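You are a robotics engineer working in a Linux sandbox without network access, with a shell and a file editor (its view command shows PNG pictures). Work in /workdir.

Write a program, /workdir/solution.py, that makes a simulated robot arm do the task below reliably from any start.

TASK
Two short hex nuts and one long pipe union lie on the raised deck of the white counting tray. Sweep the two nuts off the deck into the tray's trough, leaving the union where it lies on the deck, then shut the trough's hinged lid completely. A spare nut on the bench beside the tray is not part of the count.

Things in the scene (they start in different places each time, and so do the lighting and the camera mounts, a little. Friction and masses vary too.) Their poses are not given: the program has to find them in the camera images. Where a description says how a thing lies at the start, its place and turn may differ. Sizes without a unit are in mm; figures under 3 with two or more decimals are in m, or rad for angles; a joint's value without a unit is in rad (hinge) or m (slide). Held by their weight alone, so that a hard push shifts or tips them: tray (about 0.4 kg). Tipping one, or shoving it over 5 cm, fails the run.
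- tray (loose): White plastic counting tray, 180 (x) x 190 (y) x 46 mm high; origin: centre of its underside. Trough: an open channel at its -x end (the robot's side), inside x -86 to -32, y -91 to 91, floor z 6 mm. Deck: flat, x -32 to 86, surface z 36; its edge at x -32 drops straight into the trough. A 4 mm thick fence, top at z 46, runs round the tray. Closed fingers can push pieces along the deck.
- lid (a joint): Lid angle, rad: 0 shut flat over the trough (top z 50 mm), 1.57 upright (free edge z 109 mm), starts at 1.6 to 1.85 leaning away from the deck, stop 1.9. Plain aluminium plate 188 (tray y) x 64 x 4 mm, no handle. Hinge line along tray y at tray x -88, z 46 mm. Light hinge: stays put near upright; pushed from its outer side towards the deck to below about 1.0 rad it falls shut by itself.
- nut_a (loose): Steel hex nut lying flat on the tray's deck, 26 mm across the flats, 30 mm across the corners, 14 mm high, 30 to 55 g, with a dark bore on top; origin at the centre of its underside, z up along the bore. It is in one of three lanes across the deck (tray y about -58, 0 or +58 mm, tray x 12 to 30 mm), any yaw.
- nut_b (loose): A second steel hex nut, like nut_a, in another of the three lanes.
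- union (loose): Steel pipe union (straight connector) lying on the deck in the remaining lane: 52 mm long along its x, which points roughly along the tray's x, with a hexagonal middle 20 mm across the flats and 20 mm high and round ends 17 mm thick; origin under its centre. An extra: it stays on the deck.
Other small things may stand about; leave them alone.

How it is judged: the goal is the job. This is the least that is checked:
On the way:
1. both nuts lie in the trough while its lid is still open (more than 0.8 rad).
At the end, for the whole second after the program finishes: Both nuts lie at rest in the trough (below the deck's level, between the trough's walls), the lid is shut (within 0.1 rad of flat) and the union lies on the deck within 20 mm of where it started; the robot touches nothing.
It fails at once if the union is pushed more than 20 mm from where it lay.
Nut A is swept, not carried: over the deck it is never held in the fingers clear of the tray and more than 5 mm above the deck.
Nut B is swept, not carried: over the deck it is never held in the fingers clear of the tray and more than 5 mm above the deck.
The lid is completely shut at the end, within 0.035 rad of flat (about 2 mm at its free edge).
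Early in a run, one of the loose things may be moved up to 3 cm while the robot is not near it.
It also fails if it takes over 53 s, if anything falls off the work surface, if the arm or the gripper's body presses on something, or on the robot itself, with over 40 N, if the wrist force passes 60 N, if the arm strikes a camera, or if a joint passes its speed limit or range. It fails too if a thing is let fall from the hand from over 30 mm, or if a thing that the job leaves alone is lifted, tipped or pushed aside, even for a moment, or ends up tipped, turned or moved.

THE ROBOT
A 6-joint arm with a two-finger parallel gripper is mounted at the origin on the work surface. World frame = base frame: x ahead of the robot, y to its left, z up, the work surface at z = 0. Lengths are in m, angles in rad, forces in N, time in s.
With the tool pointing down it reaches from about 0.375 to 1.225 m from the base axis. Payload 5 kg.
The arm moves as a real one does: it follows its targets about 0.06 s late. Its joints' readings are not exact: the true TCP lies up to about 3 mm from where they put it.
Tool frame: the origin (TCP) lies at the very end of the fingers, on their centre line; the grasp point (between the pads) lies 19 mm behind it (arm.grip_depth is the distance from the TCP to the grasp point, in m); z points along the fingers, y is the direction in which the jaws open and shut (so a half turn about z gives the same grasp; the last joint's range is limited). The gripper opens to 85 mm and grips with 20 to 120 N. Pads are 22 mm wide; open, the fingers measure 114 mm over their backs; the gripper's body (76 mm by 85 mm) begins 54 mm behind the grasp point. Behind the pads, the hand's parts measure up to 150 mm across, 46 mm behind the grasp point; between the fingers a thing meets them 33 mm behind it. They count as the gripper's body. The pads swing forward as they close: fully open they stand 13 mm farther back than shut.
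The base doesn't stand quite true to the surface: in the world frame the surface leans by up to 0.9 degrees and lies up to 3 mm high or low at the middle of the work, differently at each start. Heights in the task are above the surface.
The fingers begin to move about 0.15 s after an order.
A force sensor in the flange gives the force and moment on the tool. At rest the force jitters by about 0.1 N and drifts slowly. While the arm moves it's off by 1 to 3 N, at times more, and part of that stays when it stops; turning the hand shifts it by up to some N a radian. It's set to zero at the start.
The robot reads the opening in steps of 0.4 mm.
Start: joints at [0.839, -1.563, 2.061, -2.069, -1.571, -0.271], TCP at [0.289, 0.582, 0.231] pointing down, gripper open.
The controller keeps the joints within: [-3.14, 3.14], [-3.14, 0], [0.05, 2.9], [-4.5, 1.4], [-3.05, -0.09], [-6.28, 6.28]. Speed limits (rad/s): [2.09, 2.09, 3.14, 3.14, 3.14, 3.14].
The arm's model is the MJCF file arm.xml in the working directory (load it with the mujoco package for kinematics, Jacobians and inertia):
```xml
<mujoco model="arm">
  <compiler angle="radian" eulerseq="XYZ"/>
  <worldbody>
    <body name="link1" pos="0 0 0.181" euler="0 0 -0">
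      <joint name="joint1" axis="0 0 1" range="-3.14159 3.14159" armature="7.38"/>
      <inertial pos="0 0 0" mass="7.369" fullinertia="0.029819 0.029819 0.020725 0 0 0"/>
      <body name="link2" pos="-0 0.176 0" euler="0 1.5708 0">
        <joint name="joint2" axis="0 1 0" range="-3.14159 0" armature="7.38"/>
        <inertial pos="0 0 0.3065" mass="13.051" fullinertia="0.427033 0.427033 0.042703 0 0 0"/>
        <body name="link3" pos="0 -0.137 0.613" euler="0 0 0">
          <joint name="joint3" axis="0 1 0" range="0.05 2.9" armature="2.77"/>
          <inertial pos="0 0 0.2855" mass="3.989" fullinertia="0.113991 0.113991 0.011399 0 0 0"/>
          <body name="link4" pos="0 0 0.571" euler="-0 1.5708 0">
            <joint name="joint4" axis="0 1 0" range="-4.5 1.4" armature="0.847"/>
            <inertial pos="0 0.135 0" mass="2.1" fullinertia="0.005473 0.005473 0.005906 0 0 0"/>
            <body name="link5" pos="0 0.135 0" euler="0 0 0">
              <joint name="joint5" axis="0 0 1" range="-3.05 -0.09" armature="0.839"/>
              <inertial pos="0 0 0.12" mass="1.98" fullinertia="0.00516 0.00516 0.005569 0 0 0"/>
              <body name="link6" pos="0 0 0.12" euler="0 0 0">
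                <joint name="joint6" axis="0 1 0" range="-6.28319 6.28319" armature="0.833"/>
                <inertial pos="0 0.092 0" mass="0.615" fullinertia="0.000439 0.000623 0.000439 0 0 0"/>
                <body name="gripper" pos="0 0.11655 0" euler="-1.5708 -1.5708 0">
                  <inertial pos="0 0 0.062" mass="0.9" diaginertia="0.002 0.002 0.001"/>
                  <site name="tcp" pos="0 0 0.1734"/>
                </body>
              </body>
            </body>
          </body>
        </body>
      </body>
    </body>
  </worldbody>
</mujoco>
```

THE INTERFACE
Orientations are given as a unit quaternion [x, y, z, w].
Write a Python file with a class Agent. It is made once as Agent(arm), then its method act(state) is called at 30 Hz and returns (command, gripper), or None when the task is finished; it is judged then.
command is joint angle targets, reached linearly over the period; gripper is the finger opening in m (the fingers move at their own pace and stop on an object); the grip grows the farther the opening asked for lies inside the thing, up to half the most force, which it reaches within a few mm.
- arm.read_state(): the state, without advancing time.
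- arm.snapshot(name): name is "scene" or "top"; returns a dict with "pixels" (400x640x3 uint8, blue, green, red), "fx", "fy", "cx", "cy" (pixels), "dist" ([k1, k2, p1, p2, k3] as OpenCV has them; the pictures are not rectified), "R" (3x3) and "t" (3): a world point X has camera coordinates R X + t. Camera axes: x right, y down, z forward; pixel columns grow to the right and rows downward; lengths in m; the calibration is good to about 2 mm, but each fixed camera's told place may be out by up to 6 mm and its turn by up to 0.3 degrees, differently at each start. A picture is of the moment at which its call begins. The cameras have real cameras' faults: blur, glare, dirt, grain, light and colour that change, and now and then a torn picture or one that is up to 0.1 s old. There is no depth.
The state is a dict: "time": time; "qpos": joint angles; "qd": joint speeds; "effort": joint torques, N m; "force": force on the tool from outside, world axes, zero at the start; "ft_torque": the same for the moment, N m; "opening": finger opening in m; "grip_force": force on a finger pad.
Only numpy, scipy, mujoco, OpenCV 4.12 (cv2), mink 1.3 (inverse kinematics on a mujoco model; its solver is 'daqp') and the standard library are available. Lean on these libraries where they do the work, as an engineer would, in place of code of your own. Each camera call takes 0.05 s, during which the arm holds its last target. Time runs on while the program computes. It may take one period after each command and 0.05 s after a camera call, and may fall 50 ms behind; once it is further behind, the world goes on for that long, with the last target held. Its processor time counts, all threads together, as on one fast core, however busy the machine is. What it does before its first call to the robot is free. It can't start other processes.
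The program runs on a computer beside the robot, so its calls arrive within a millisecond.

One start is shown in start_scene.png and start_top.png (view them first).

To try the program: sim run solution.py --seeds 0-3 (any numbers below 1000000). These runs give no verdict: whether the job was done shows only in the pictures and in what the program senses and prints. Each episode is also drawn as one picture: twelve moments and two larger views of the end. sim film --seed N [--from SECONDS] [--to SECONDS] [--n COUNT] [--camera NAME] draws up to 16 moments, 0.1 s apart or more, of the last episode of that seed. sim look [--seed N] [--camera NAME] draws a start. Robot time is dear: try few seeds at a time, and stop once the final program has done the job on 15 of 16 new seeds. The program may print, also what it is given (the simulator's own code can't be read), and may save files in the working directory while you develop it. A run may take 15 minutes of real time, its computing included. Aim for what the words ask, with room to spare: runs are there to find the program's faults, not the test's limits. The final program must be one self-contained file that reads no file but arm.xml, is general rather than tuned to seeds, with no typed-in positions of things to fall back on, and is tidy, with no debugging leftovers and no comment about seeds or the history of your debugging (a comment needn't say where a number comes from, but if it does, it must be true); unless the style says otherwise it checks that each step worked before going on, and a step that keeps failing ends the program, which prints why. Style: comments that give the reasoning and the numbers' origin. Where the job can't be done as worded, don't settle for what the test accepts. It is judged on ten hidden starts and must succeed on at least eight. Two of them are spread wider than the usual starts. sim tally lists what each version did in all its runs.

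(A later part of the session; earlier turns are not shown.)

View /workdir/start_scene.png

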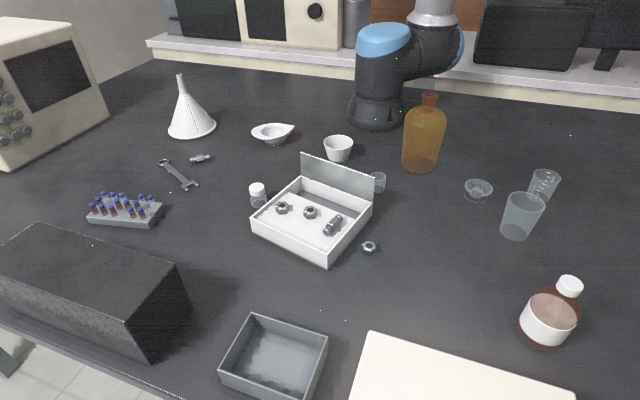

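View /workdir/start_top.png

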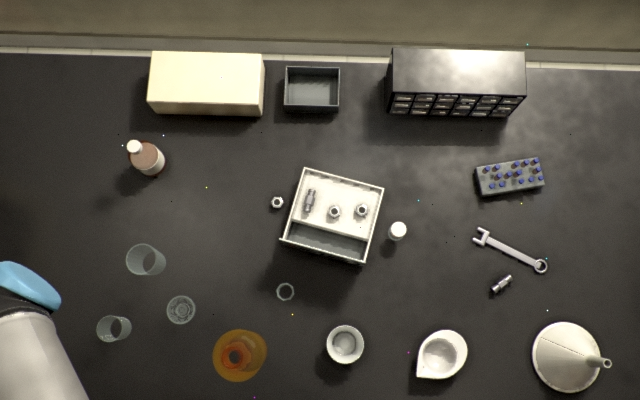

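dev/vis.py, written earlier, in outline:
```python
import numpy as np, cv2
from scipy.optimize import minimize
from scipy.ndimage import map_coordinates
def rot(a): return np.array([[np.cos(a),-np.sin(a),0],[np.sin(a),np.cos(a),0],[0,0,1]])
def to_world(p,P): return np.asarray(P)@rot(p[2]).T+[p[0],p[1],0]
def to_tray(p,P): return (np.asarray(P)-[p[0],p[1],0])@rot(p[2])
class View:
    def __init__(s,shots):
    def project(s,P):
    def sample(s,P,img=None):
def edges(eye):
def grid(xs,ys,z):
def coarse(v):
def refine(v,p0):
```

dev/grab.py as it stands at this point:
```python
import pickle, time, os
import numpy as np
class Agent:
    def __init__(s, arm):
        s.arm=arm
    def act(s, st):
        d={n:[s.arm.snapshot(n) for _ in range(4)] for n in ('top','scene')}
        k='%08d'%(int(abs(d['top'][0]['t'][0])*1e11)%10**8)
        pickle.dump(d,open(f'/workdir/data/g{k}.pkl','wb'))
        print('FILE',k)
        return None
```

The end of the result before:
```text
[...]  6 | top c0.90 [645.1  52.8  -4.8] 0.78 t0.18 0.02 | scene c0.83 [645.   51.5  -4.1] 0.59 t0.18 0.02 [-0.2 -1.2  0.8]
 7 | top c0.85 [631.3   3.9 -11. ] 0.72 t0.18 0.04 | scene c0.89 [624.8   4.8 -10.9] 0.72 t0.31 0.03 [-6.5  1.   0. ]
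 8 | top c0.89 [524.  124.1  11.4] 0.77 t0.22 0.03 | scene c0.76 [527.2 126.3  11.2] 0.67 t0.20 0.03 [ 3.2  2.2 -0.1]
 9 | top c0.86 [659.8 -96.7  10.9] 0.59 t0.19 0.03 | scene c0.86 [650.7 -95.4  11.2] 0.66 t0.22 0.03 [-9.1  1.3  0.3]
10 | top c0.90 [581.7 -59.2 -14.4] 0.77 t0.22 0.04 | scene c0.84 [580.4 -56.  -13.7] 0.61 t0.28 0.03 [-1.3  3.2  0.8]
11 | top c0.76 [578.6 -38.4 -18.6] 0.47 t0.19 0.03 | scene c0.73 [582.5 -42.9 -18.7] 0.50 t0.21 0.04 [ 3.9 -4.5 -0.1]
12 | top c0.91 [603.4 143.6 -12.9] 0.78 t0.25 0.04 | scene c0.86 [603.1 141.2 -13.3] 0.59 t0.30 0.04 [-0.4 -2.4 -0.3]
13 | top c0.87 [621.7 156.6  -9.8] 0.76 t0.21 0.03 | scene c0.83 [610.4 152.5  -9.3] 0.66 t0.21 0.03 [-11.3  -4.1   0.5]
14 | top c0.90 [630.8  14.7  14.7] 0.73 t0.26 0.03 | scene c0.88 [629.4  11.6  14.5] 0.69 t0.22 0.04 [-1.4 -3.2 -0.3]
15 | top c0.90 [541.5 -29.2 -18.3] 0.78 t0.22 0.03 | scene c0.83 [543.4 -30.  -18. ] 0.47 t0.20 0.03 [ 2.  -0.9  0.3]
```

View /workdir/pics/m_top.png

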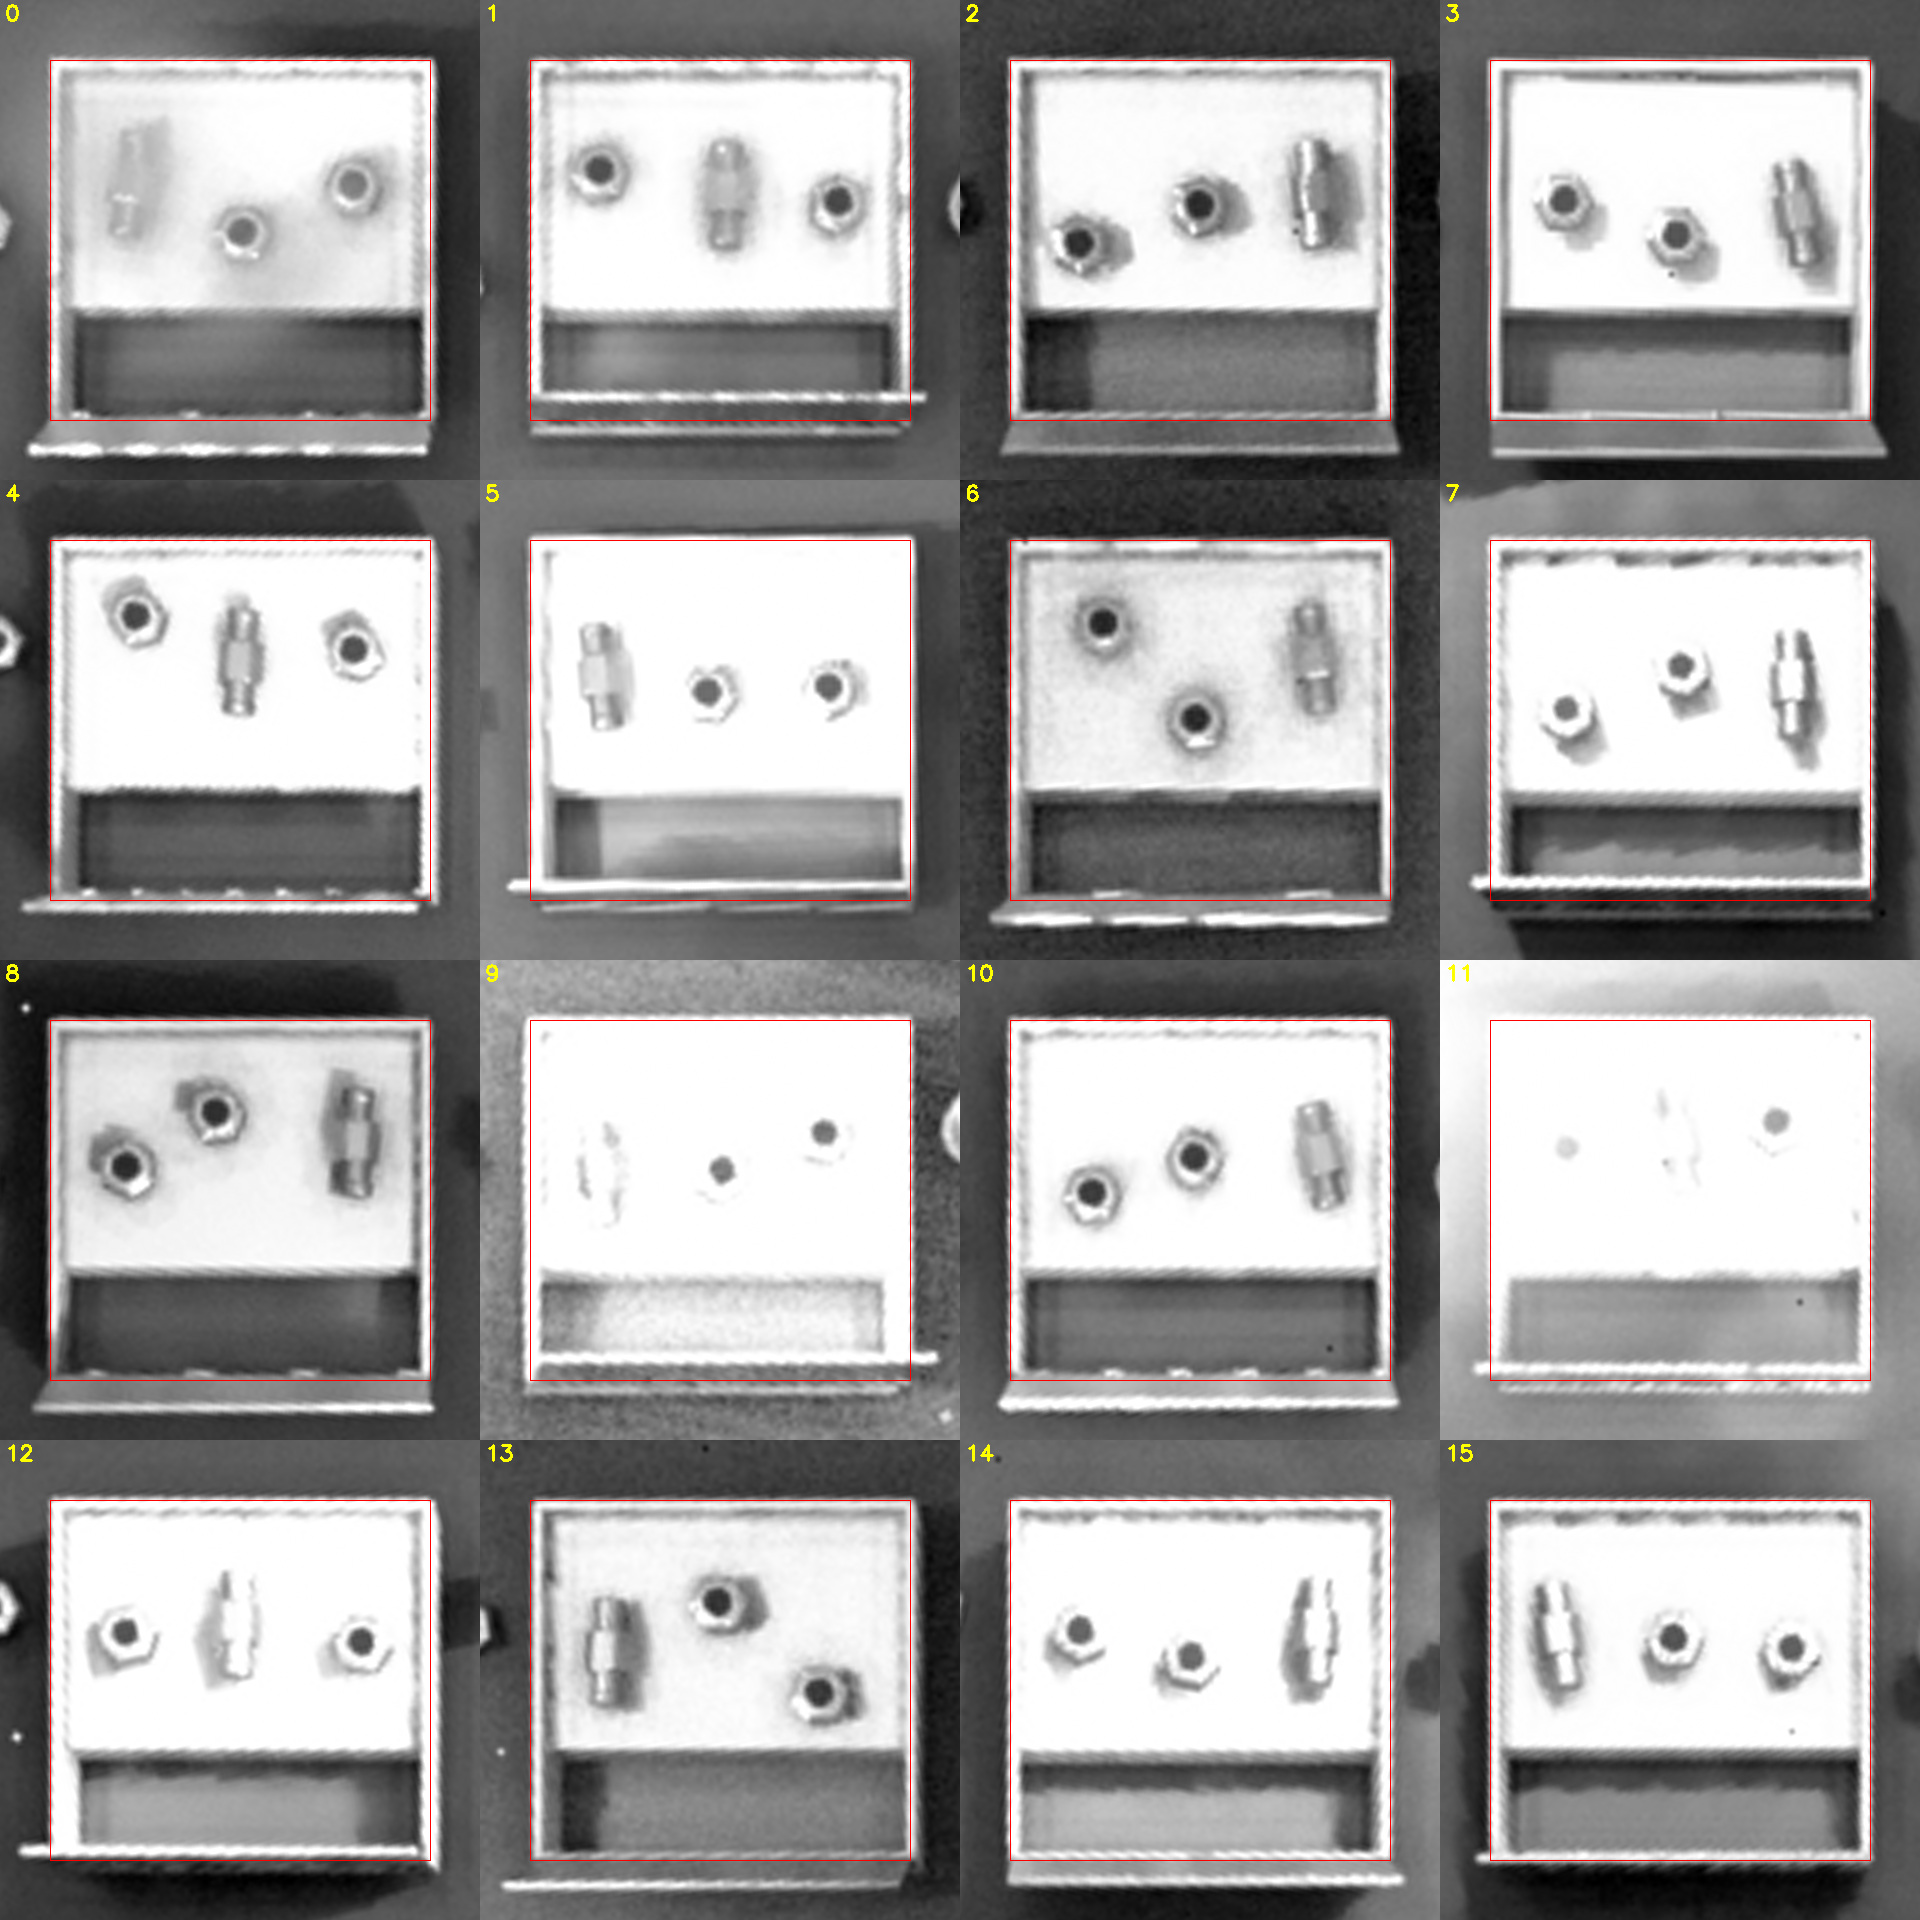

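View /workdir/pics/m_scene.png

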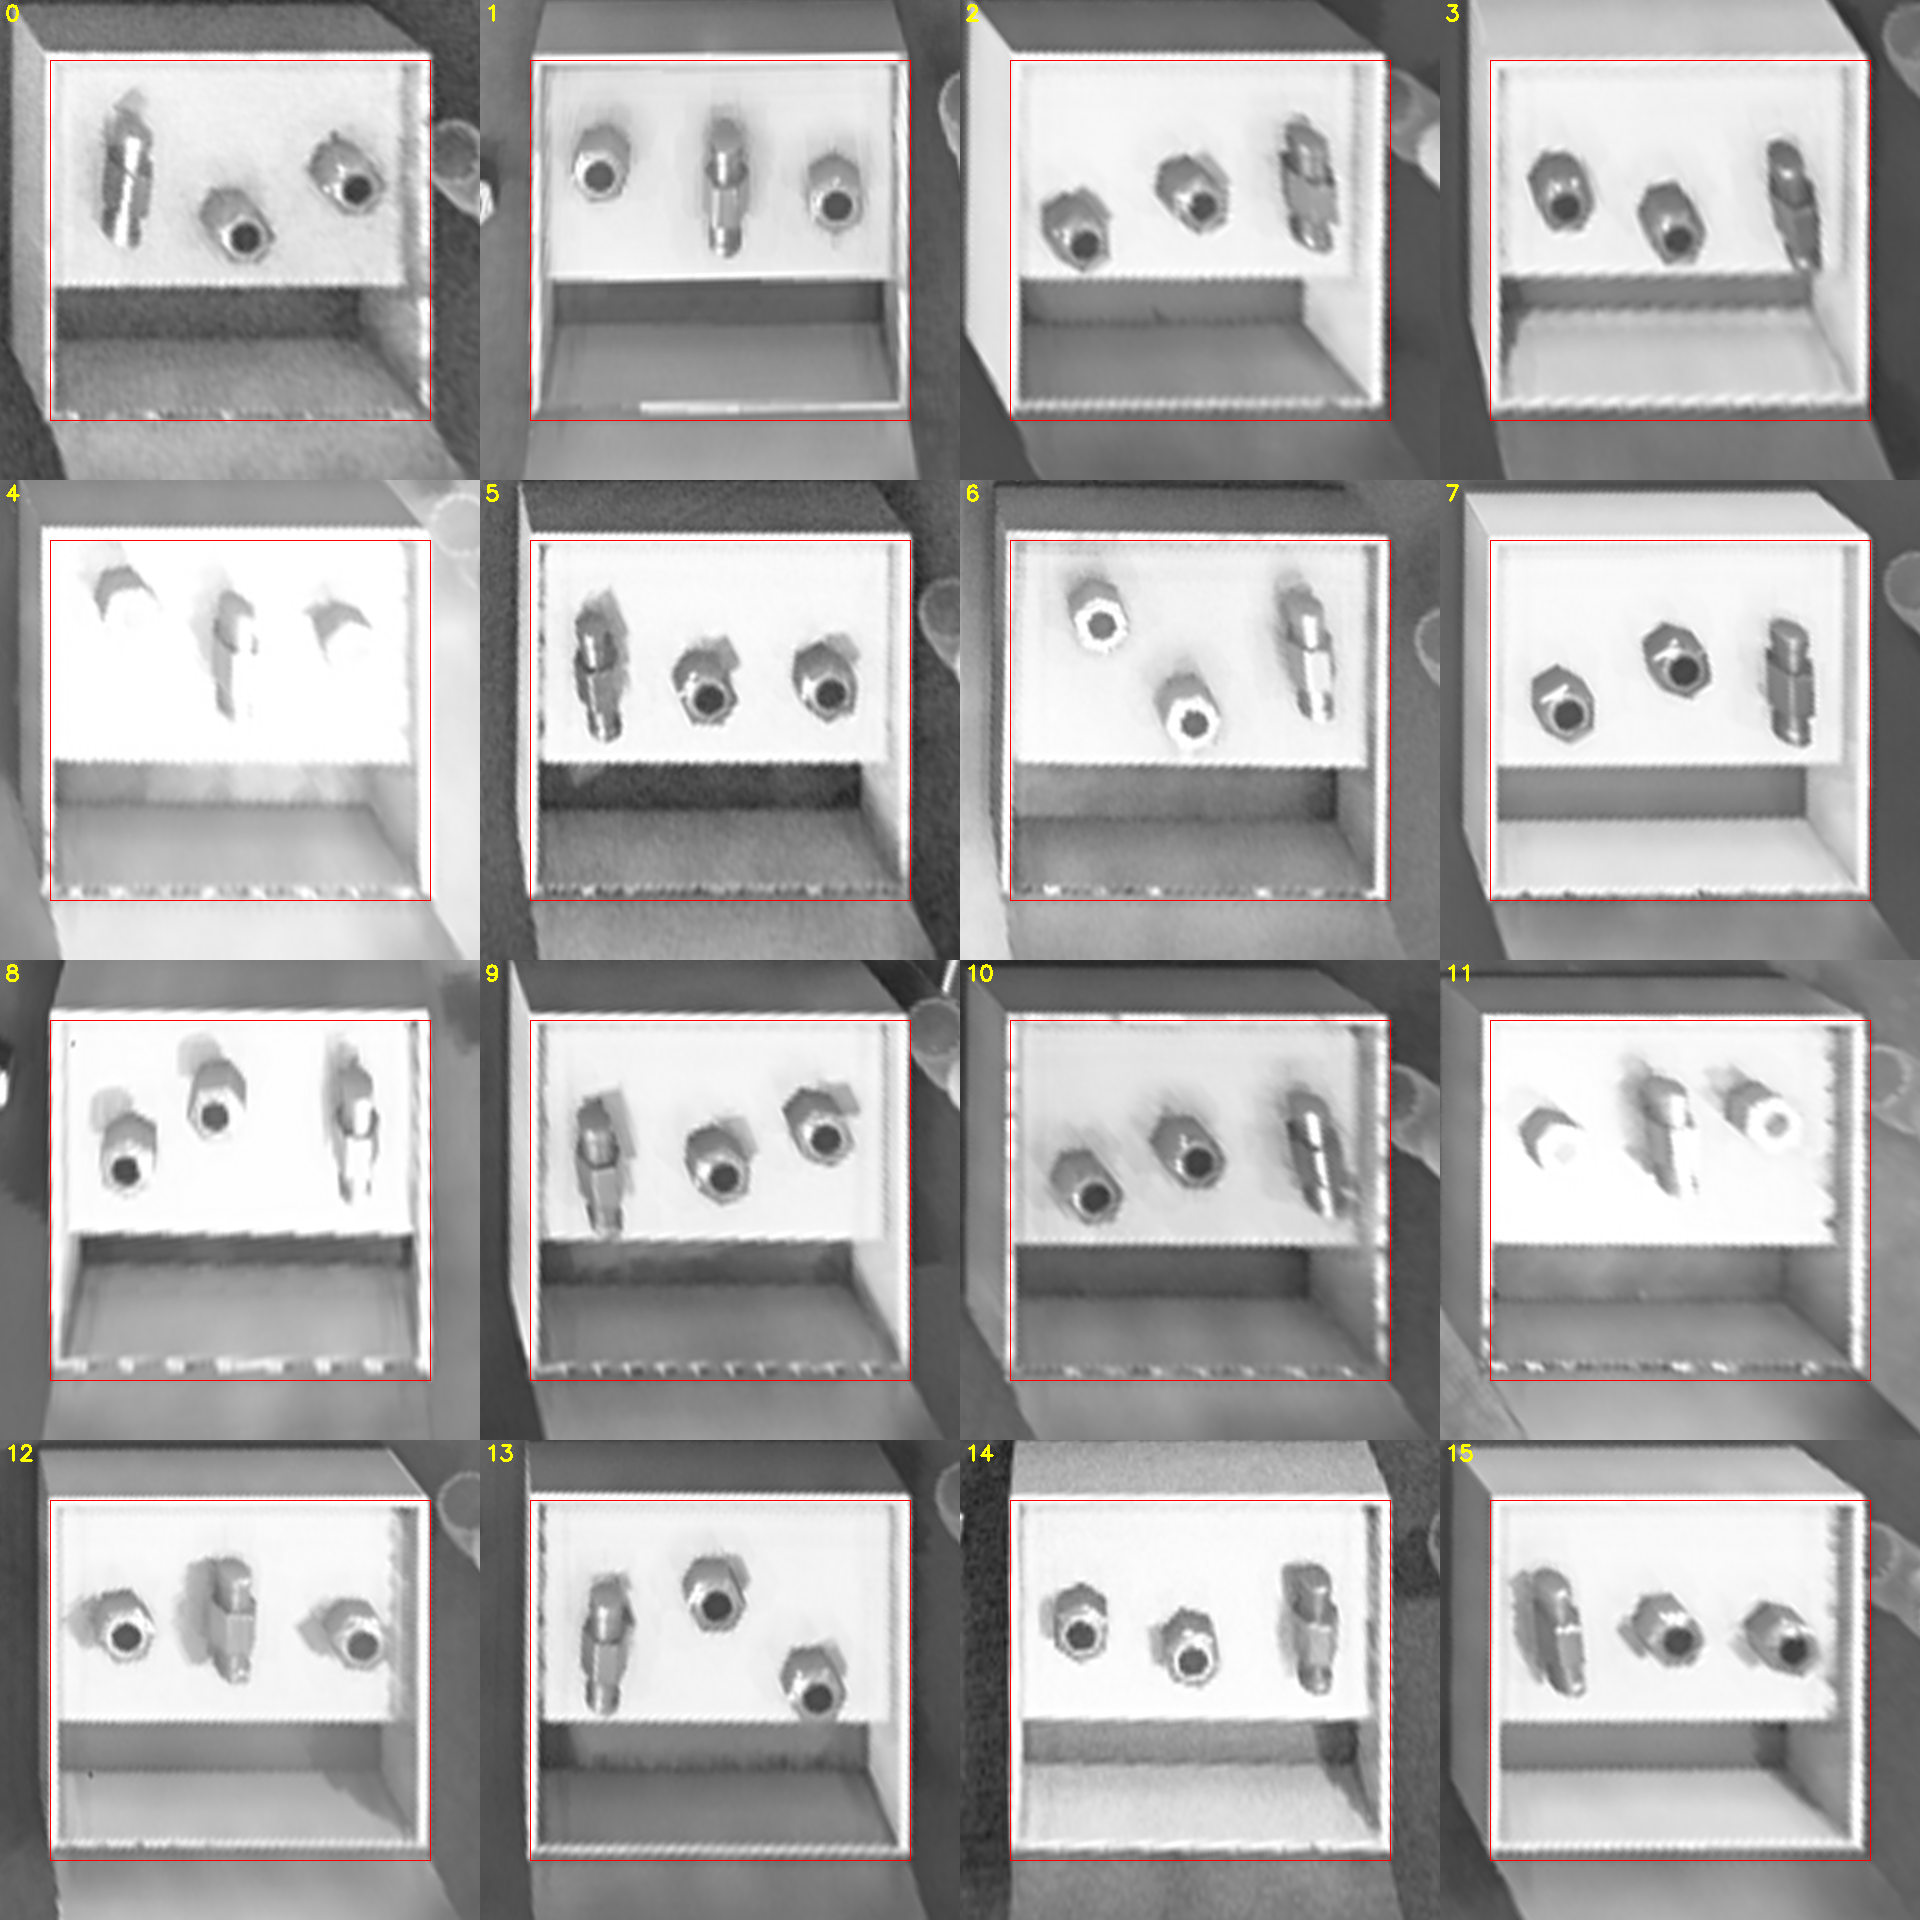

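```bash
cd /workdir; cat > dev/exp1.py <<'E'
import sys,pickle; sys.path.insert(0,'/workdir/dev')
E
sed '/^if __name__/,$d' dev/vis.py >> dev/exp1.py; cat >> dev/exp1.py <<'E'
import mujoco, mink
def bores(v,p):
    xs=np.arange(-.045,.09,.001);ys=np.arange(-.095,.095,.001)
    im=cv2.GaussianBlur(v.sample(to_world(p,grid(xs,ys,.05))),(0,0),1.)
    G=[]
    for a in np.arange(12)*np.pi/6:
        sh=lambda r:np.roll(im,(-round(r*np.cos(a)),-round(r*np.sin(a))),(0,1))
        g=sh(10)-sh(4);G.append(g/(abs(g)+15))
    return np.sort(G,0)[:8].mean(0),xs,ys
class Agent:
    def __init__(s,arm):
        s.arm=arm;s.m=mujoco.MjModel.from_xml_path('arm.xml');s.cfg=mink.Configuration(s.m)
        s.task=mink.FrameTask('tcp','site',1.,1.);s.g=None;s.grip=.013;s.log=[]
    def act(s,st):
        s.st=st
        if s.g is None: s.cfg.update(st['qpos']);s.g=s.run()
        s.log.append((st['time'],*s.fk(st['qpos'])[0],*s.fk(s.cfg.q)[0],*st['force'],st['opening']))
        try: next(s.g)
        except StopIteration: return None
        return s.cfg.q.copy(),s.grip
    def fk(s,q):
        d=s.__dict__.setdefault('d',mujoco.MjData(s.m));d.qpos[:]=q;mujoco.mj_kinematics(s.m,d);R=d.site_xmat[0].reshape(3,3)
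        return d.site_xpos[0].copy(),np.arctan2(-R[0,1],R[1,1])
    def set(s,p,yaw):
        s.task.set_target(mink.SE3.from_rotation_and_translation(mink.SO3.from_matrix(rot(yaw)@np.diag([-1,1,-1.])),p))
        for _ in range(3): s.cfg.integrate_inplace(mink.solve_ik(s.cfg,[s.task],1.,'daqp',1e-9),1.)
    def move(s,p,yaw,T):
        p0,y0=s.fk(s.cfg.q);n=int(T*30)
        for i in range(1,n+1):
            u=i/n;u=u**3*(10-15*u+6*u*u);s.set(p0+(p-p0)*u,y0+(yaw-y0)*u);yield
    def wait(s,T):
        for _ in range(int(T*30)): yield
    def snap(s,n=3,c=('top','scene')): return {k:[s.arm.snapshot(k) for _ in range(n)] for k in c}
    def run(s):
        print(s.fk(s.cfg.q))
        D={'seq':[]};d=s.snap();D['seq'].append((0,d))
        V={k:View(d[k]) for k in d};P={k:refine(V[k],coarse(V[k])[0][1:])[0] for k in V};p=(P['top']+P['scene'])/2
        p0,y0=s.fk(s.cfg.q);yaw=p[2]+np.pi*round((y0-p[2])/np.pi)
        yield from s.move(p0+[.05,-.03,.1],y0,.8)
        park=np.array([p[0],p[1]-.22,.25])
        yield from s.move(park,yaw,2.5)
        while s.st['time']<10:
            D['seq'].append((s.st['time'],s.snap(1)));yield from s.wait(.6)
        d=D['pre']=s.snap();V={k:View(d[k]) for k in d};P={k:refine(V[k],coarse(V[k])[0][1:])[0] for k in V};p=(P['top']+P['scene'])/2
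        S=0
        for k in V: b,xs,ys=bores(V[k],P[k]);S=S+b
        i,j=np.unravel_index(S.argmax(),S.shape);nut=np.array([xs[i],ys[j]]);print('nut',nut,P)
        spot=np.array([(nut[0]+.015+.086)/2 if nut[0]<.025 else nut[0]-.04,nut[1]*.9,0])
        yield from s.move(to_world(p,spot+[0,0,.15]),yaw,1.2)
        yield from s.move(to_world(p,spot+[0,0,.048]),yaw,1.2)
        yield from s.wait(.3)
        f0=s.st['force'][2];q=to_world(p,spot+[0,0,.048])
        while s.st['force'][2]-f0<3 and q[2]>.02:
            q[2]-=.008/30;s.set(q,yaw);yield
        print('touch',s.st['time'],s.fk(s.st['qpos']),q)
        yield from s.wait(.3)
        q[2]+=.003
        yield from s.move(q,yaw,.4)
        yield from s.wait(.3)
        D['fing']=s.snap();D['tcp']=s.fk(s.st['qpos']);D['P']=P;D['open']=s.st['opening']
        s.grip=0
        yield from s.wait(.6)
        D['fing0']=s.snap()
        yield from s.move(q+[0,0,.03],yaw,.6)
        yield from s.wait(.2)
        D['fing1']=s.snap();D['tcp1']=s.fk(s.st['qpos'])
        D['log']=np.array(s.log)
        k='%08d'%(int(abs(d['top'][0]['t'][0])*1e11)%10**8)
        pickle.dump(D,open(f'/workdir/data/g{k}.pkl','wb'));print('FILE',k)
E
cat > dev/ren.py <<'E'
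import re,os,sys
for b in re.split(r'(?=^seed \d+:)',open('log.txt').read(),flags=re.M):
    m=re.search(r'seed (\d+):.*?FILE (\d+)',b,re.S)
    if m: os.rename(f'data/g{m[2]}.pkl',f'data/{sys.argv[1]}{m[1]}.pkl')
E
time sim run dev/exp1.py --seeds 0-4 > log.txt; cat log.txt; python dev/ren.py e
```

```text
seed 0: stopped at 12.15 s: the arm or the gripper's body pressed on something with over 40 N (12.15 s, 0.24 s of it while the program computed)
  peaks (forces smoothed over 0.04 s; joint_speed as a share of its limit): {'wrist_N': 150.2, 'joint_speed': 1.07}
  printed:
    (array([0.28904197, 0.58219597, 0.23132748]), np.float64(-2.031560198769979))
    nut [ 0.004 -0.001] {'top': array([ 0.55415159,  0.03579036, -0.34438018]), 'scene': array([ 0.53531871,  0.02926116, -0.33623231])}
seed 1: ran (19.32 s, 0.22 s of it while the program computed)
  peaks (forces smoothed over 0.04 s; joint_speed as a share of its limit): {'wrist_N': 12.47, 'joint_speed': 0.55}
  printed:
    (array([0.28904426, 0.58222156, 0.23133633]), np.float64(-2.0315961166069223))
    nut [0.035 0.061] {'top': array([0.62116811, 0.04154636, 0.31326787]), 'scene': array([0.63012421, 0.03335409, 0.31528803])}
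    touch 14.7167 (array([0.60393935, 0.08812499, 0.03566461]), np.float64(-2.826619077993414)) [0.60391983 0.08811556 0.0352    ]
    FILE 00339611
seed 2: stopped at 12.66 s: the force at the wrist passed 60 N (12.66 s, 0.17 s of it while the program computed)
  peaks (forces smoothed over 0.04 s; joint_speed as a share of its limit): {'wrist_N': 61.69, 'joint_speed': 1.08}
  printed:
    (array([0.2890233 , 0.58221534, 0.23132482]), np.float64(-2.031584474432608))
    nut [-0.001  0.06 ] {'top': array([ 0.51687501, -0.04605979, -0.2886241 ]), 'scene': array([ 0.5096586 , -0.04181157, -0.2759713 ])}
seed 3: ran (20.13 s, 0.17 s of it while the program computed)
  peaks (forces smoothed over 0.04 s; joint_speed as a share of its limit): {'wrist_N': 15.78, 'joint_speed': 0.72}
  printed:
    (array([0.28903264, 0.58222914, 0.23134125]), np.float64(-2.0315763848599344))
    nut [0.003 0.003] {'top': array([ 0.51109305, -0.07673267,  0.05521374]), 'scene': array([ 0.51283518, -0.07133726,  0.0521711 ])}
    touch 15.5333 (array([ 0.56377204, -0.06858597,  0.03434119]), np.float64(-3.0888211893080344)) [ 0.56374428 -0.06854819  0.03386667]
    FILE 19315116
seed 4: stopped at 12.51 s: the arm or the gripper's body pressed on something with over 40 N (arm upper on reagent_bottle_near0_c2) (12.51 s, 0.23 s of it while the program computed)
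  peaks (forces smoothed over 0.04 s; joint_speed as a share of its limit): {'wrist_N': 32.62, 'joint_speed': 1.06}
  printed:
    (array([0.28903061, 0.58221321, 0.2313267 ]), np.float64(-2.0315778977603802))
    nut [-0.041 -0.057] {'top': array([ 0.52564037,  0.11467737, -0.30182954]), 'scene': array([ 0.51662912,  0.11203862, -0.29028257])}
seed 0 drawn, picture: /workdir/pics/film_21_0.png
seed 1 drawn, picture: /workdir/pics/film_21_1.png
seed 2 drawn, picture: /workdir/pics/film_21_2.png
seed 3 drawn, picture: /workdir/pics/film_21_3.png
seed 4 drawn, picture: /workdir/pics/film_21_4.png
5 run

real	1m36.827s
user	0m0.054s
sys	0m0.023s
```

View /workdir/pics/film_21_0.png

View /workdir/pics/film_21_1.png

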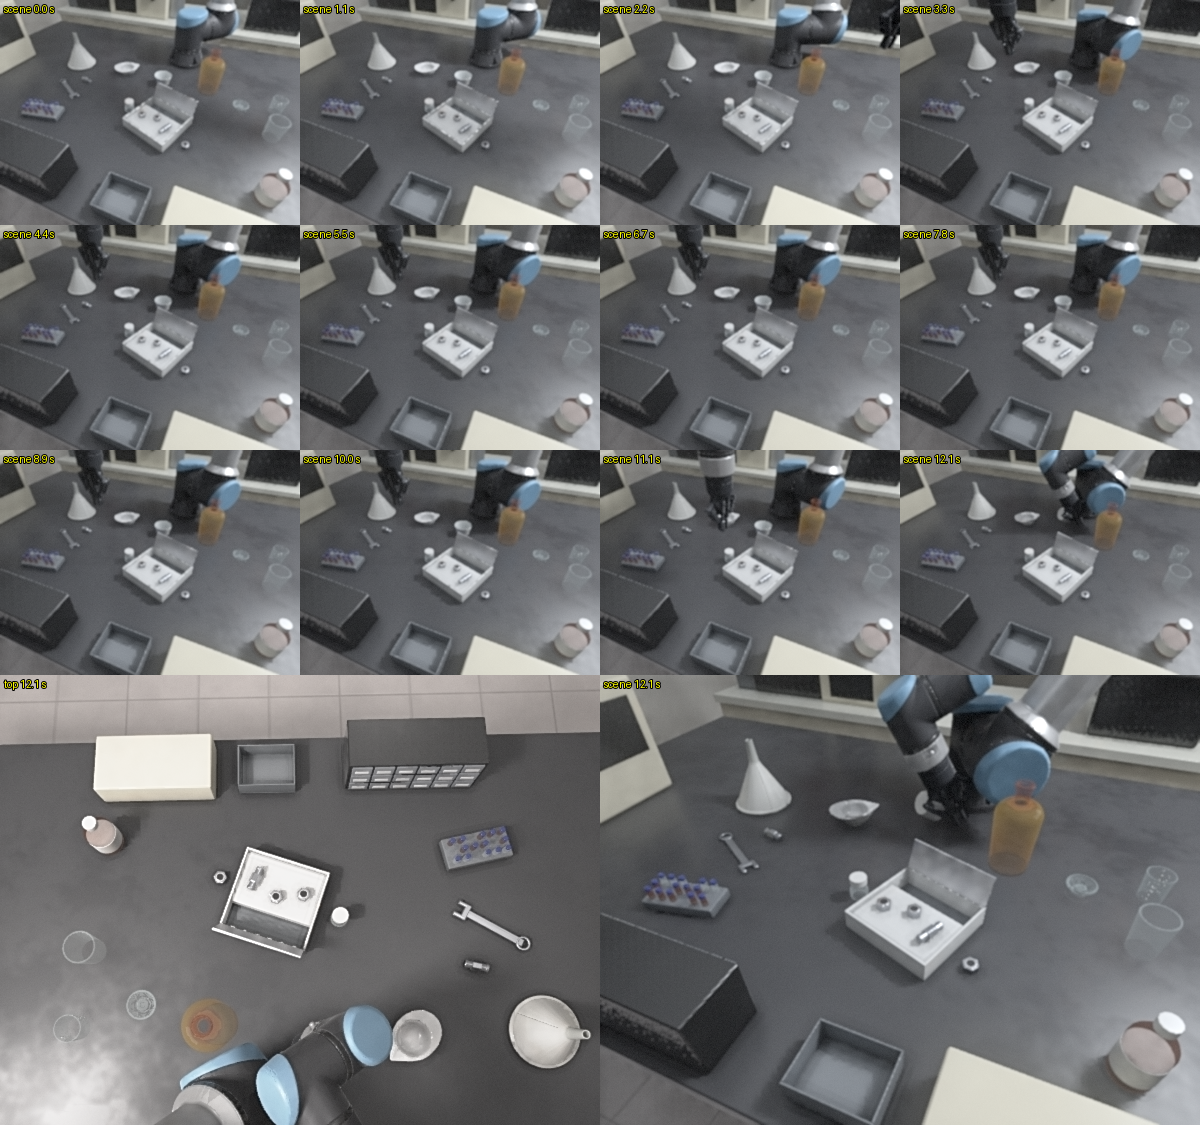

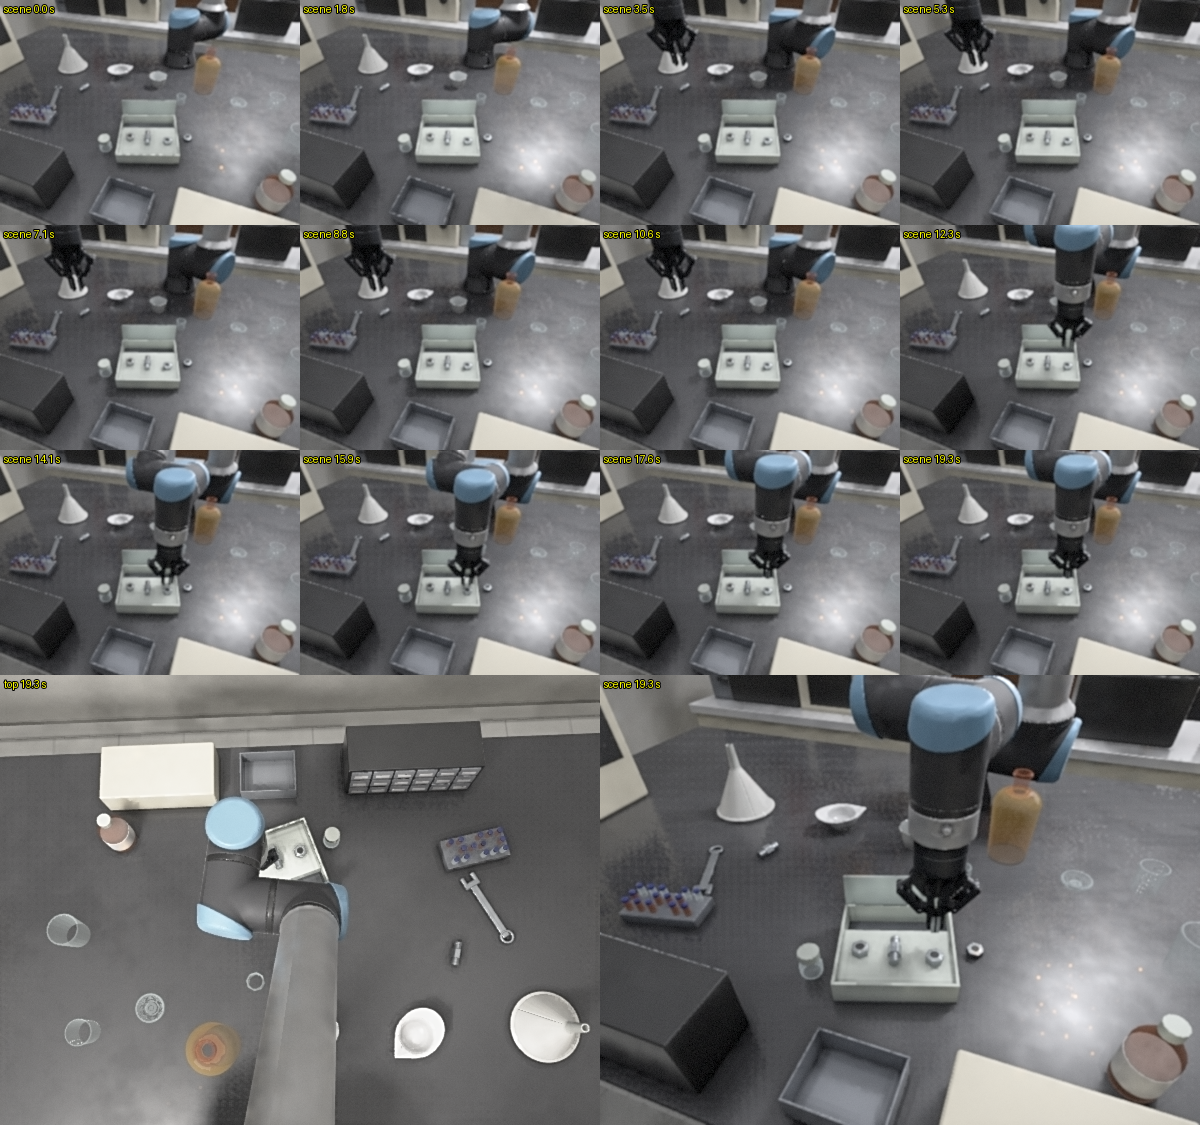

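```bash
cd /workdir; cat > dev/a1.py <<'E'
import pickle,sys;sys.path.insert(0,'dev')
from vis import *
np.set_printoptions(suppress=True,precision=2,linewidth=200)
rows=[]
for s in (1,3):
    D=pickle.load(open(f'data/e{s}.pkl','rb'));L=D['log']
    i=np.argmax(L[:,9]*(L[:,0]>13))
    print(s,D['open']);print(L[i-14:i+24,[0,3,6,7,8,9]]*[1,1e3,1e3,1,1,1])
    r=[]
    for k in('pre','fing','fing0','fing1'):
        v=View(D[k]['scene']);u=v.project(D['tcp'][0]);x,y=u.astype(int)
        im=np.median([q['pixels'] for q in D[k]['scene']],0).astype(np.uint8)[y-45:y+20,x-30:x+30]
        im=cv2.resize(im,None,fx=8,fy=8,interpolation=cv2.INTER_CUBIC);cv2.circle(im,tuple(((u-[x-30,y-45]+.5)*8).astype(int)),3,(0,0,255),-1);r.append(im)
    rows.append(np.hstack(r))
cv2.imwrite('pics/f.png',np.vstack(rows))
E
python dev/a1.py
```

View /workdir/pics/f.png

```text
1 0.01287
[[14.28 39.1  38.67 -5.62 -0.56  0.32]
 [14.32 38.83 38.4  -5.79 -0.83  0.09]
 [14.35 38.59 38.13 -5.53 -1.01  0.38]
 [14.38 38.31 37.87 -6.02 -1.03  0.04]
 [14.42 38.04 37.6  -5.97 -0.89 -0.2 ]
 [14.45 37.77 37.33 -6.32 -0.72 -0.06]
 [14.48 37.5  37.07 -6.18 -0.71 -0.38]
 [14.52 37.22 36.8  -5.96 -0.64 -0.09]
 [14.55 36.97 36.53 -5.78 -0.64 -0.16]
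 [14.58 36.72 36.27 -5.7  -0.52 -0.15]
 [14.62 36.4  36.   -5.49 -0.46 -0.25]
 [14.65 36.2  35.73 -5.46 -0.8   0.22]
 [14.68 35.93 35.47 -5.39 -0.5   0.13]
 [14.72 35.66 35.2  -7.78 -1.    7.83]
 [14.75 35.56 35.2  -9.75  0.   14.33]
 [14.78 35.56 35.2  -9.6   0.   13.  ]
 [14.82 35.6  35.2  -9.62 -0.15 12.05]
 [14.85 35.59 35.2  -9.61  0.08 11.75]
 [14.88 35.59 35.2  -9.11  0.09 11.08]
 [14.92 35.62 35.2  -9.13  0.16 10.85]
 [14.95 35.6  35.2  -8.95 -0.01 10.83]
 [14.98 35.6  35.2  -8.92  0.25 10.77]
 [15.02 35.6  35.2  -8.97 -0.32 10.79]
 [15.05 35.6  35.22 -9.15  0.24 10.59]
 [15.08 35.62 35.31 -8.58 -0.2  10.05]
 [15.12 35.63 35.51 -7.49 -0.05  7.15]
 [15.15 35.74 35.83 -5.3  -0.72  2.14]
 [15.18 35.84 36.24 -5.48 -0.99 -0.18]
 [15.22 36.08 36.7  -5.59 -0.77 -0.52]
 [15.25 36.41 37.16 -5.28 -0.66 -0.89]
 [15.28 36.85 37.57 -5.68 -0.65 -0.74]
 [15.32 37.25 37.89 -5.16 -0.58 -0.87]
 [15.35 37.67 38.09 -5.09 -1.11 -0.15]
 [15.38 37.97 38.18 -4.97 -1.32 -0.08]
 [15.42 38.14 38.2  -5.08 -1.14 -0.05]
 [15.45 38.22 38.2  -5.08 -1.33 -0.18]
 [15.48 38.22 38.2  -5.13 -1.2  -0.23]
 [15.52 38.23 38.2  -5.05 -1.12 -0.37]]
3 0.01287
[[15.1  37.8  37.33 -0.2  -3.21 -0.7 ]
 [15.13 37.51 37.07 -0.04 -2.8  -0.74]
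 [15.17 37.22 36.8   0.39 -2.54 -0.44]
 [15.2  36.99 36.53  0.4  -2.98 -0.28]
 [15.23 36.71 36.27  0.1  -3.08 -0.41]
 [15.27 36.46 36.    0.27 -2.67 -0.2 ]
 [15.3  36.18 35.73  0.28 -2.69 -0.33]
 [15.33 35.91 35.47  0.46 -2.58 -0.54]
 [15.37 35.65 35.2   0.66 -2.73 -0.04]
 [15.4  35.37 34.93  0.49 -2.76 -0.54]
 [15.43 35.11 34.67  0.71 -3.09 -0.55]
 [15.47 34.82 34.4   0.78 -2.76 -0.89]
 [15.5  34.6  34.13  0.93 -2.56 -0.83]
 [15.53 34.34 33.87 -4.15 -1.78 10.37]
 [15.57 34.28 33.87 -5.14 -1.14 16.58]
 [15.6  34.29 33.87 -4.77 -0.59 14.97]
 [15.63 34.32 33.87 -4.53 -0.89 14.58]
 [15.67 34.32 33.87 -4.14 -1.05 14.05]
 [15.7  34.33 33.87 -4.   -1.09 13.43]
 [15.73 34.31 33.87 -3.92 -1.22 13.03]
 [15.77 34.35 33.87 -3.68 -1.05 13.05]
 [15.8  34.34 33.87 -3.86 -1.28 12.98]
 [15.83 34.33 33.87 -3.57 -1.35 12.82]
 [15.87 34.33 33.88 -3.76 -1.11 12.72]
 [15.9  34.34 33.97 -3.75 -1.27 12.09]
 [15.93 34.38 34.18 -1.95 -1.81  9.27]
 [15.97 34.46 34.5   0.86 -2.75  3.27]
 [16.   34.56 34.91  1.28 -2.91 -0.57]
 [16.03 34.77 35.37  0.4  -2.81 -1.26]
 [16.07 35.09 35.83  0.4  -2.73 -1.64]
 [16.1  35.52 36.24  0.67 -2.67 -1.31]
 [16.13 35.95 36.56  0.43 -3.08 -0.94]
 [16.17 36.35 36.76  0.41 -2.71 -0.73]
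 [16.2  36.61 36.85  0.43 -2.76 -0.57]
 [16.23 36.8  36.87  0.65 -2.86 -0.15]
 [16.27 36.88 36.87  0.3  -2.59 -0.19]
 [16.3  36.89 36.87  0.52 -2.75 -0.29]
 [16.33 36.9  36.87  0.45 -2.71 -0.48]]
```

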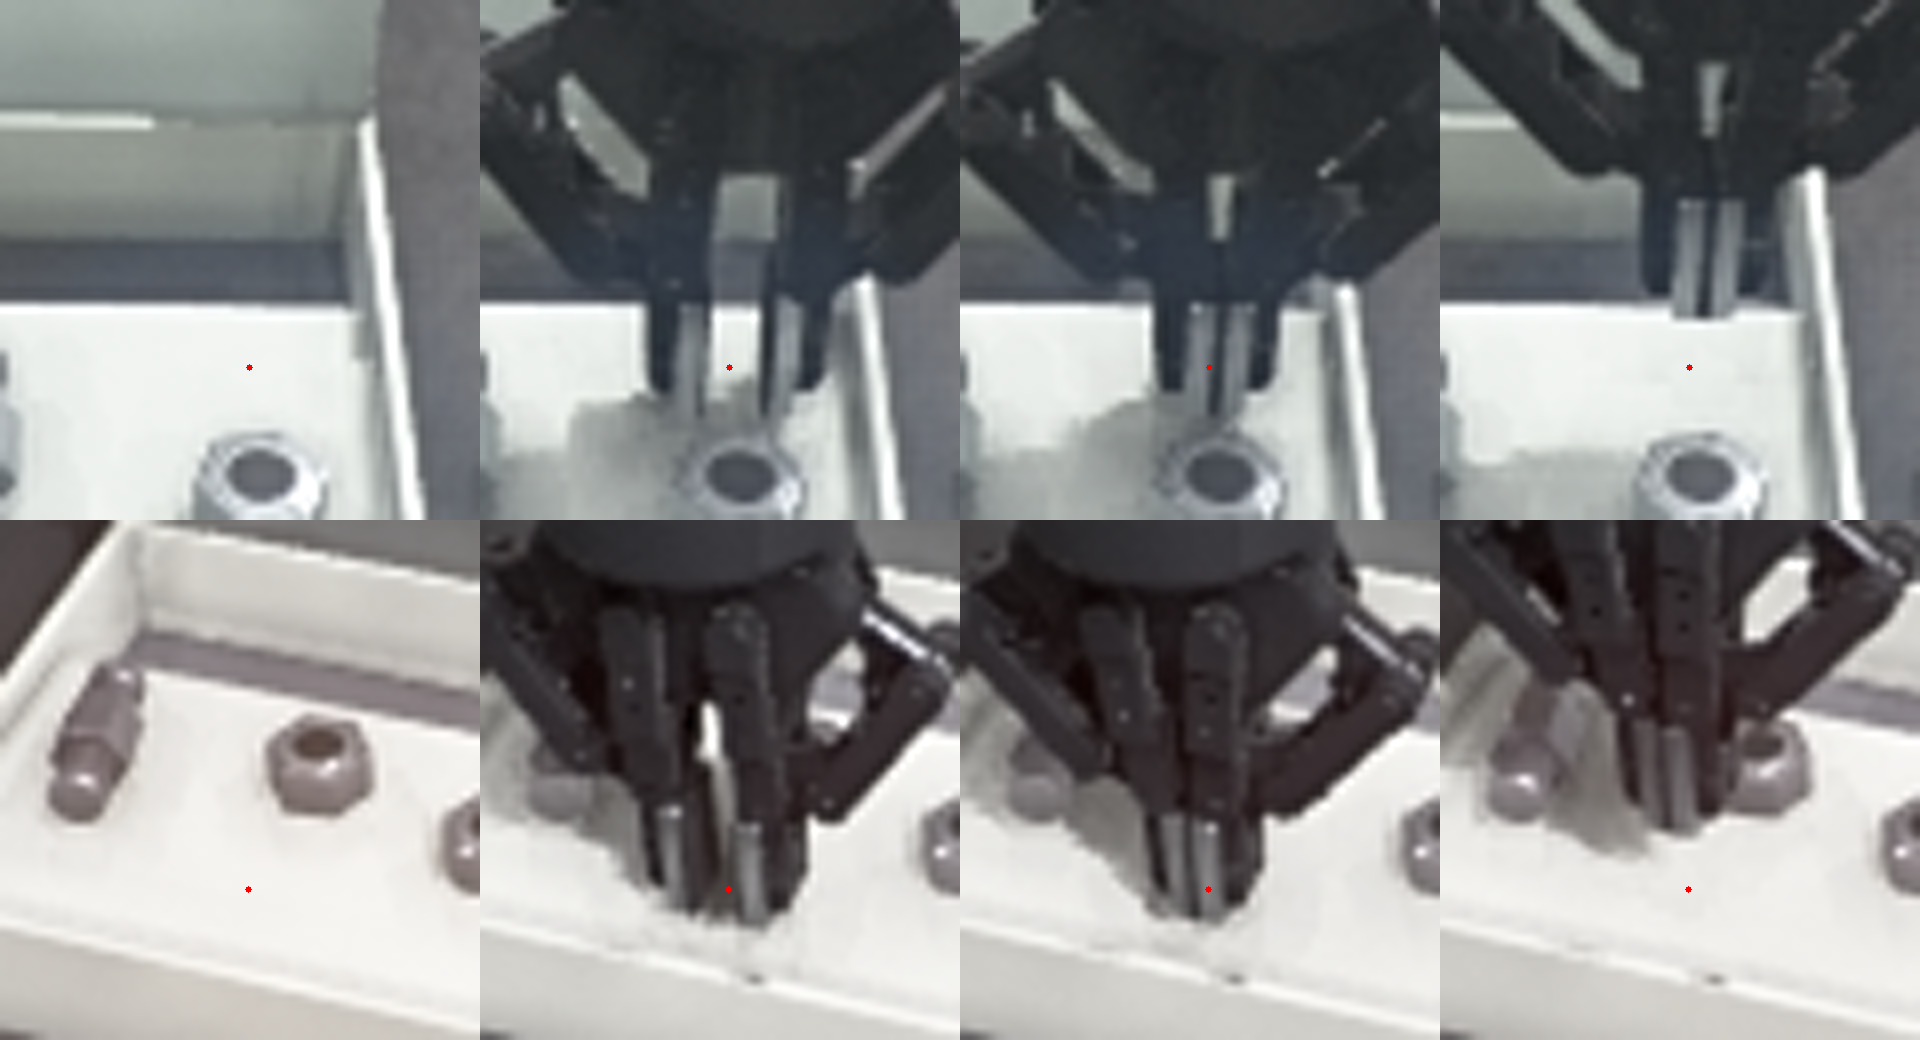

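```bash
cd /workdir; cat > dev/a2.py <<'E'
import pickle,sys;sys.path.insert(0,'dev')
from vis import *
np.set_printoptions(suppress=True,precision=3,linewidth=200)
from scipy.optimize import least_squares
T=[]
for s in range(16):
    d=pickle.load(open(f'data/s{s}.pkl','rb'));V={k:View(d[k]) for k in d};C={};ext={}
    for k,(x0,x1,y0,y1) in dict(top=(170,320,290,400),scene=(370,500,60,200)).items():
        im=np.median([q['pixels'] for q in d[k]],0).astype(np.float32);im=cv2.GaussianBlur(im,(0,0),1)
        m=np.zeros((400,640),np.uint8);m[y0:y1,x0:x1]=((im[...,2]-im[...,0])>25)[y0:y1,x0:x1]
        n,l,st,c=cv2.connectedComponentsWithStats(m);i=1+st[1:,4].argmax();C[k]=c[i];ext[k]=st[i]
    X=least_squares(lambda X:np.concatenate([V[k].project(X)-C[k] for k in V]),[.3,.17,.08]).x
    zs=np.arange(0,.3,.002);u=V['scene'].project(np.c_[np.full(150,X[0]-.01),np.full(150,X[1]),zs])
    print(s,X,'h',zs[np.argmin(abs(u[:,1]-ext['scene'][1]))],'diam',ext['top'][3]/512*1.07, ext['top'][2]/512*1.07)
for s in (1,3):
    D=pickle.load(open(f'data/e{s}.pkl','rb'));r=[]
    for t,d in D['seq']:
        r.append(d['top'][0]['pixels'][110:300,230:440])
    T.append(np.hstack(r[:8]))
cv2.imwrite('pics/f.png',np.vstack(T))
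E
python dev/a2.py
```

View /workdir/pics/f.png

```bash
cd /workdir; sim tally
```

```text
0 [0.249 0.171 0.117] h 0.216 diam 0.1128515625 0.11912109375
1 [0.241 0.176 0.105] h 0.198 diam 0.11076171875 0.1128515625
2 [0.249 0.174 0.099] h 0.202 diam 0.11494140625 0.11494140625
3 [0.242 0.171 0.087] h 0.194 diam 0.108671875 0.1128515625
4 [0.242 0.171 0.113] h 0.198 diam 0.1128515625 0.11703125
5 [0.244 0.171 0.099] h 0.20600000000000002 diam 0.108671875 0.11076171875
6 [0.241 0.17  0.102] h 0.2 diam 0.11912109375 0.12330078125
7 [0.241 0.171 0.098] h 0.20400000000000001 diam 0.11703125 0.11912109375
8 [0.244 0.171 0.099] h 0.198 diam 0.1128515625 0.11703125
9 [0.244 0.193 0.101] h 0.20600000000000002 diam 0.15255859375 0.22779296875000002
10 [0.206 0.189 0.094] h 0.19 diam 0.18599609375 0.18808593750000002
11 [0.236 0.17  0.092] h 0.19 diam 0.108671875 0.1128515625
12 [0.244 0.174 0.093] h 0.192 diam 0.11703125 0.1212109375
13 [0.248 0.174 0.106] h 0.20400000000000001 diam 0.108671875 0.11494140625
14 [0.239 0.176 0.09 ] h 0.196 diam 0.108671875 0.11494140625
15 [0.243 0.172 0.095] h 0.196 diam 0.1128515625 0.11494140625
```

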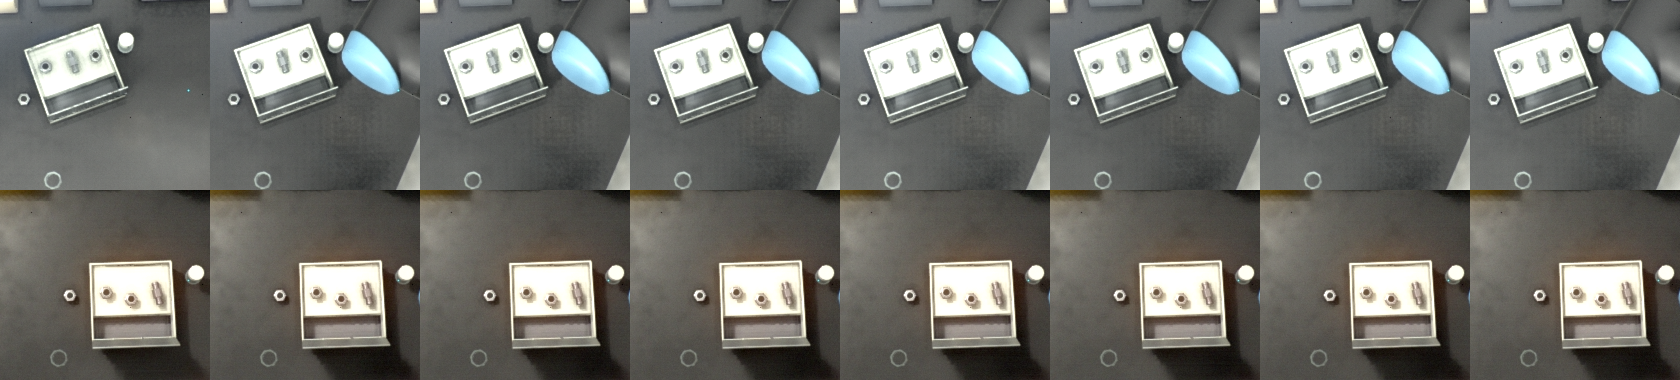

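```text
version 1, dev/grab.py: 2 runs, on seeds 0-1; peak wrist force 0 N, highest fall 0 mm, largest shift of a thing to be left alone 0 mm
version 2, dev/grab.py: 14 runs, on seeds 2-15; peak wrist force 0 N, highest fall 0 mm, largest shift of a thing to be left alone 0 mm
version 3, dev/exp1.py: 5 runs, on seeds 0-4; peak wrist force 150 N, highest fall 0 mm, largest shift of a thing to be left alone 107 mm
The program as it stands hasn't run.
```

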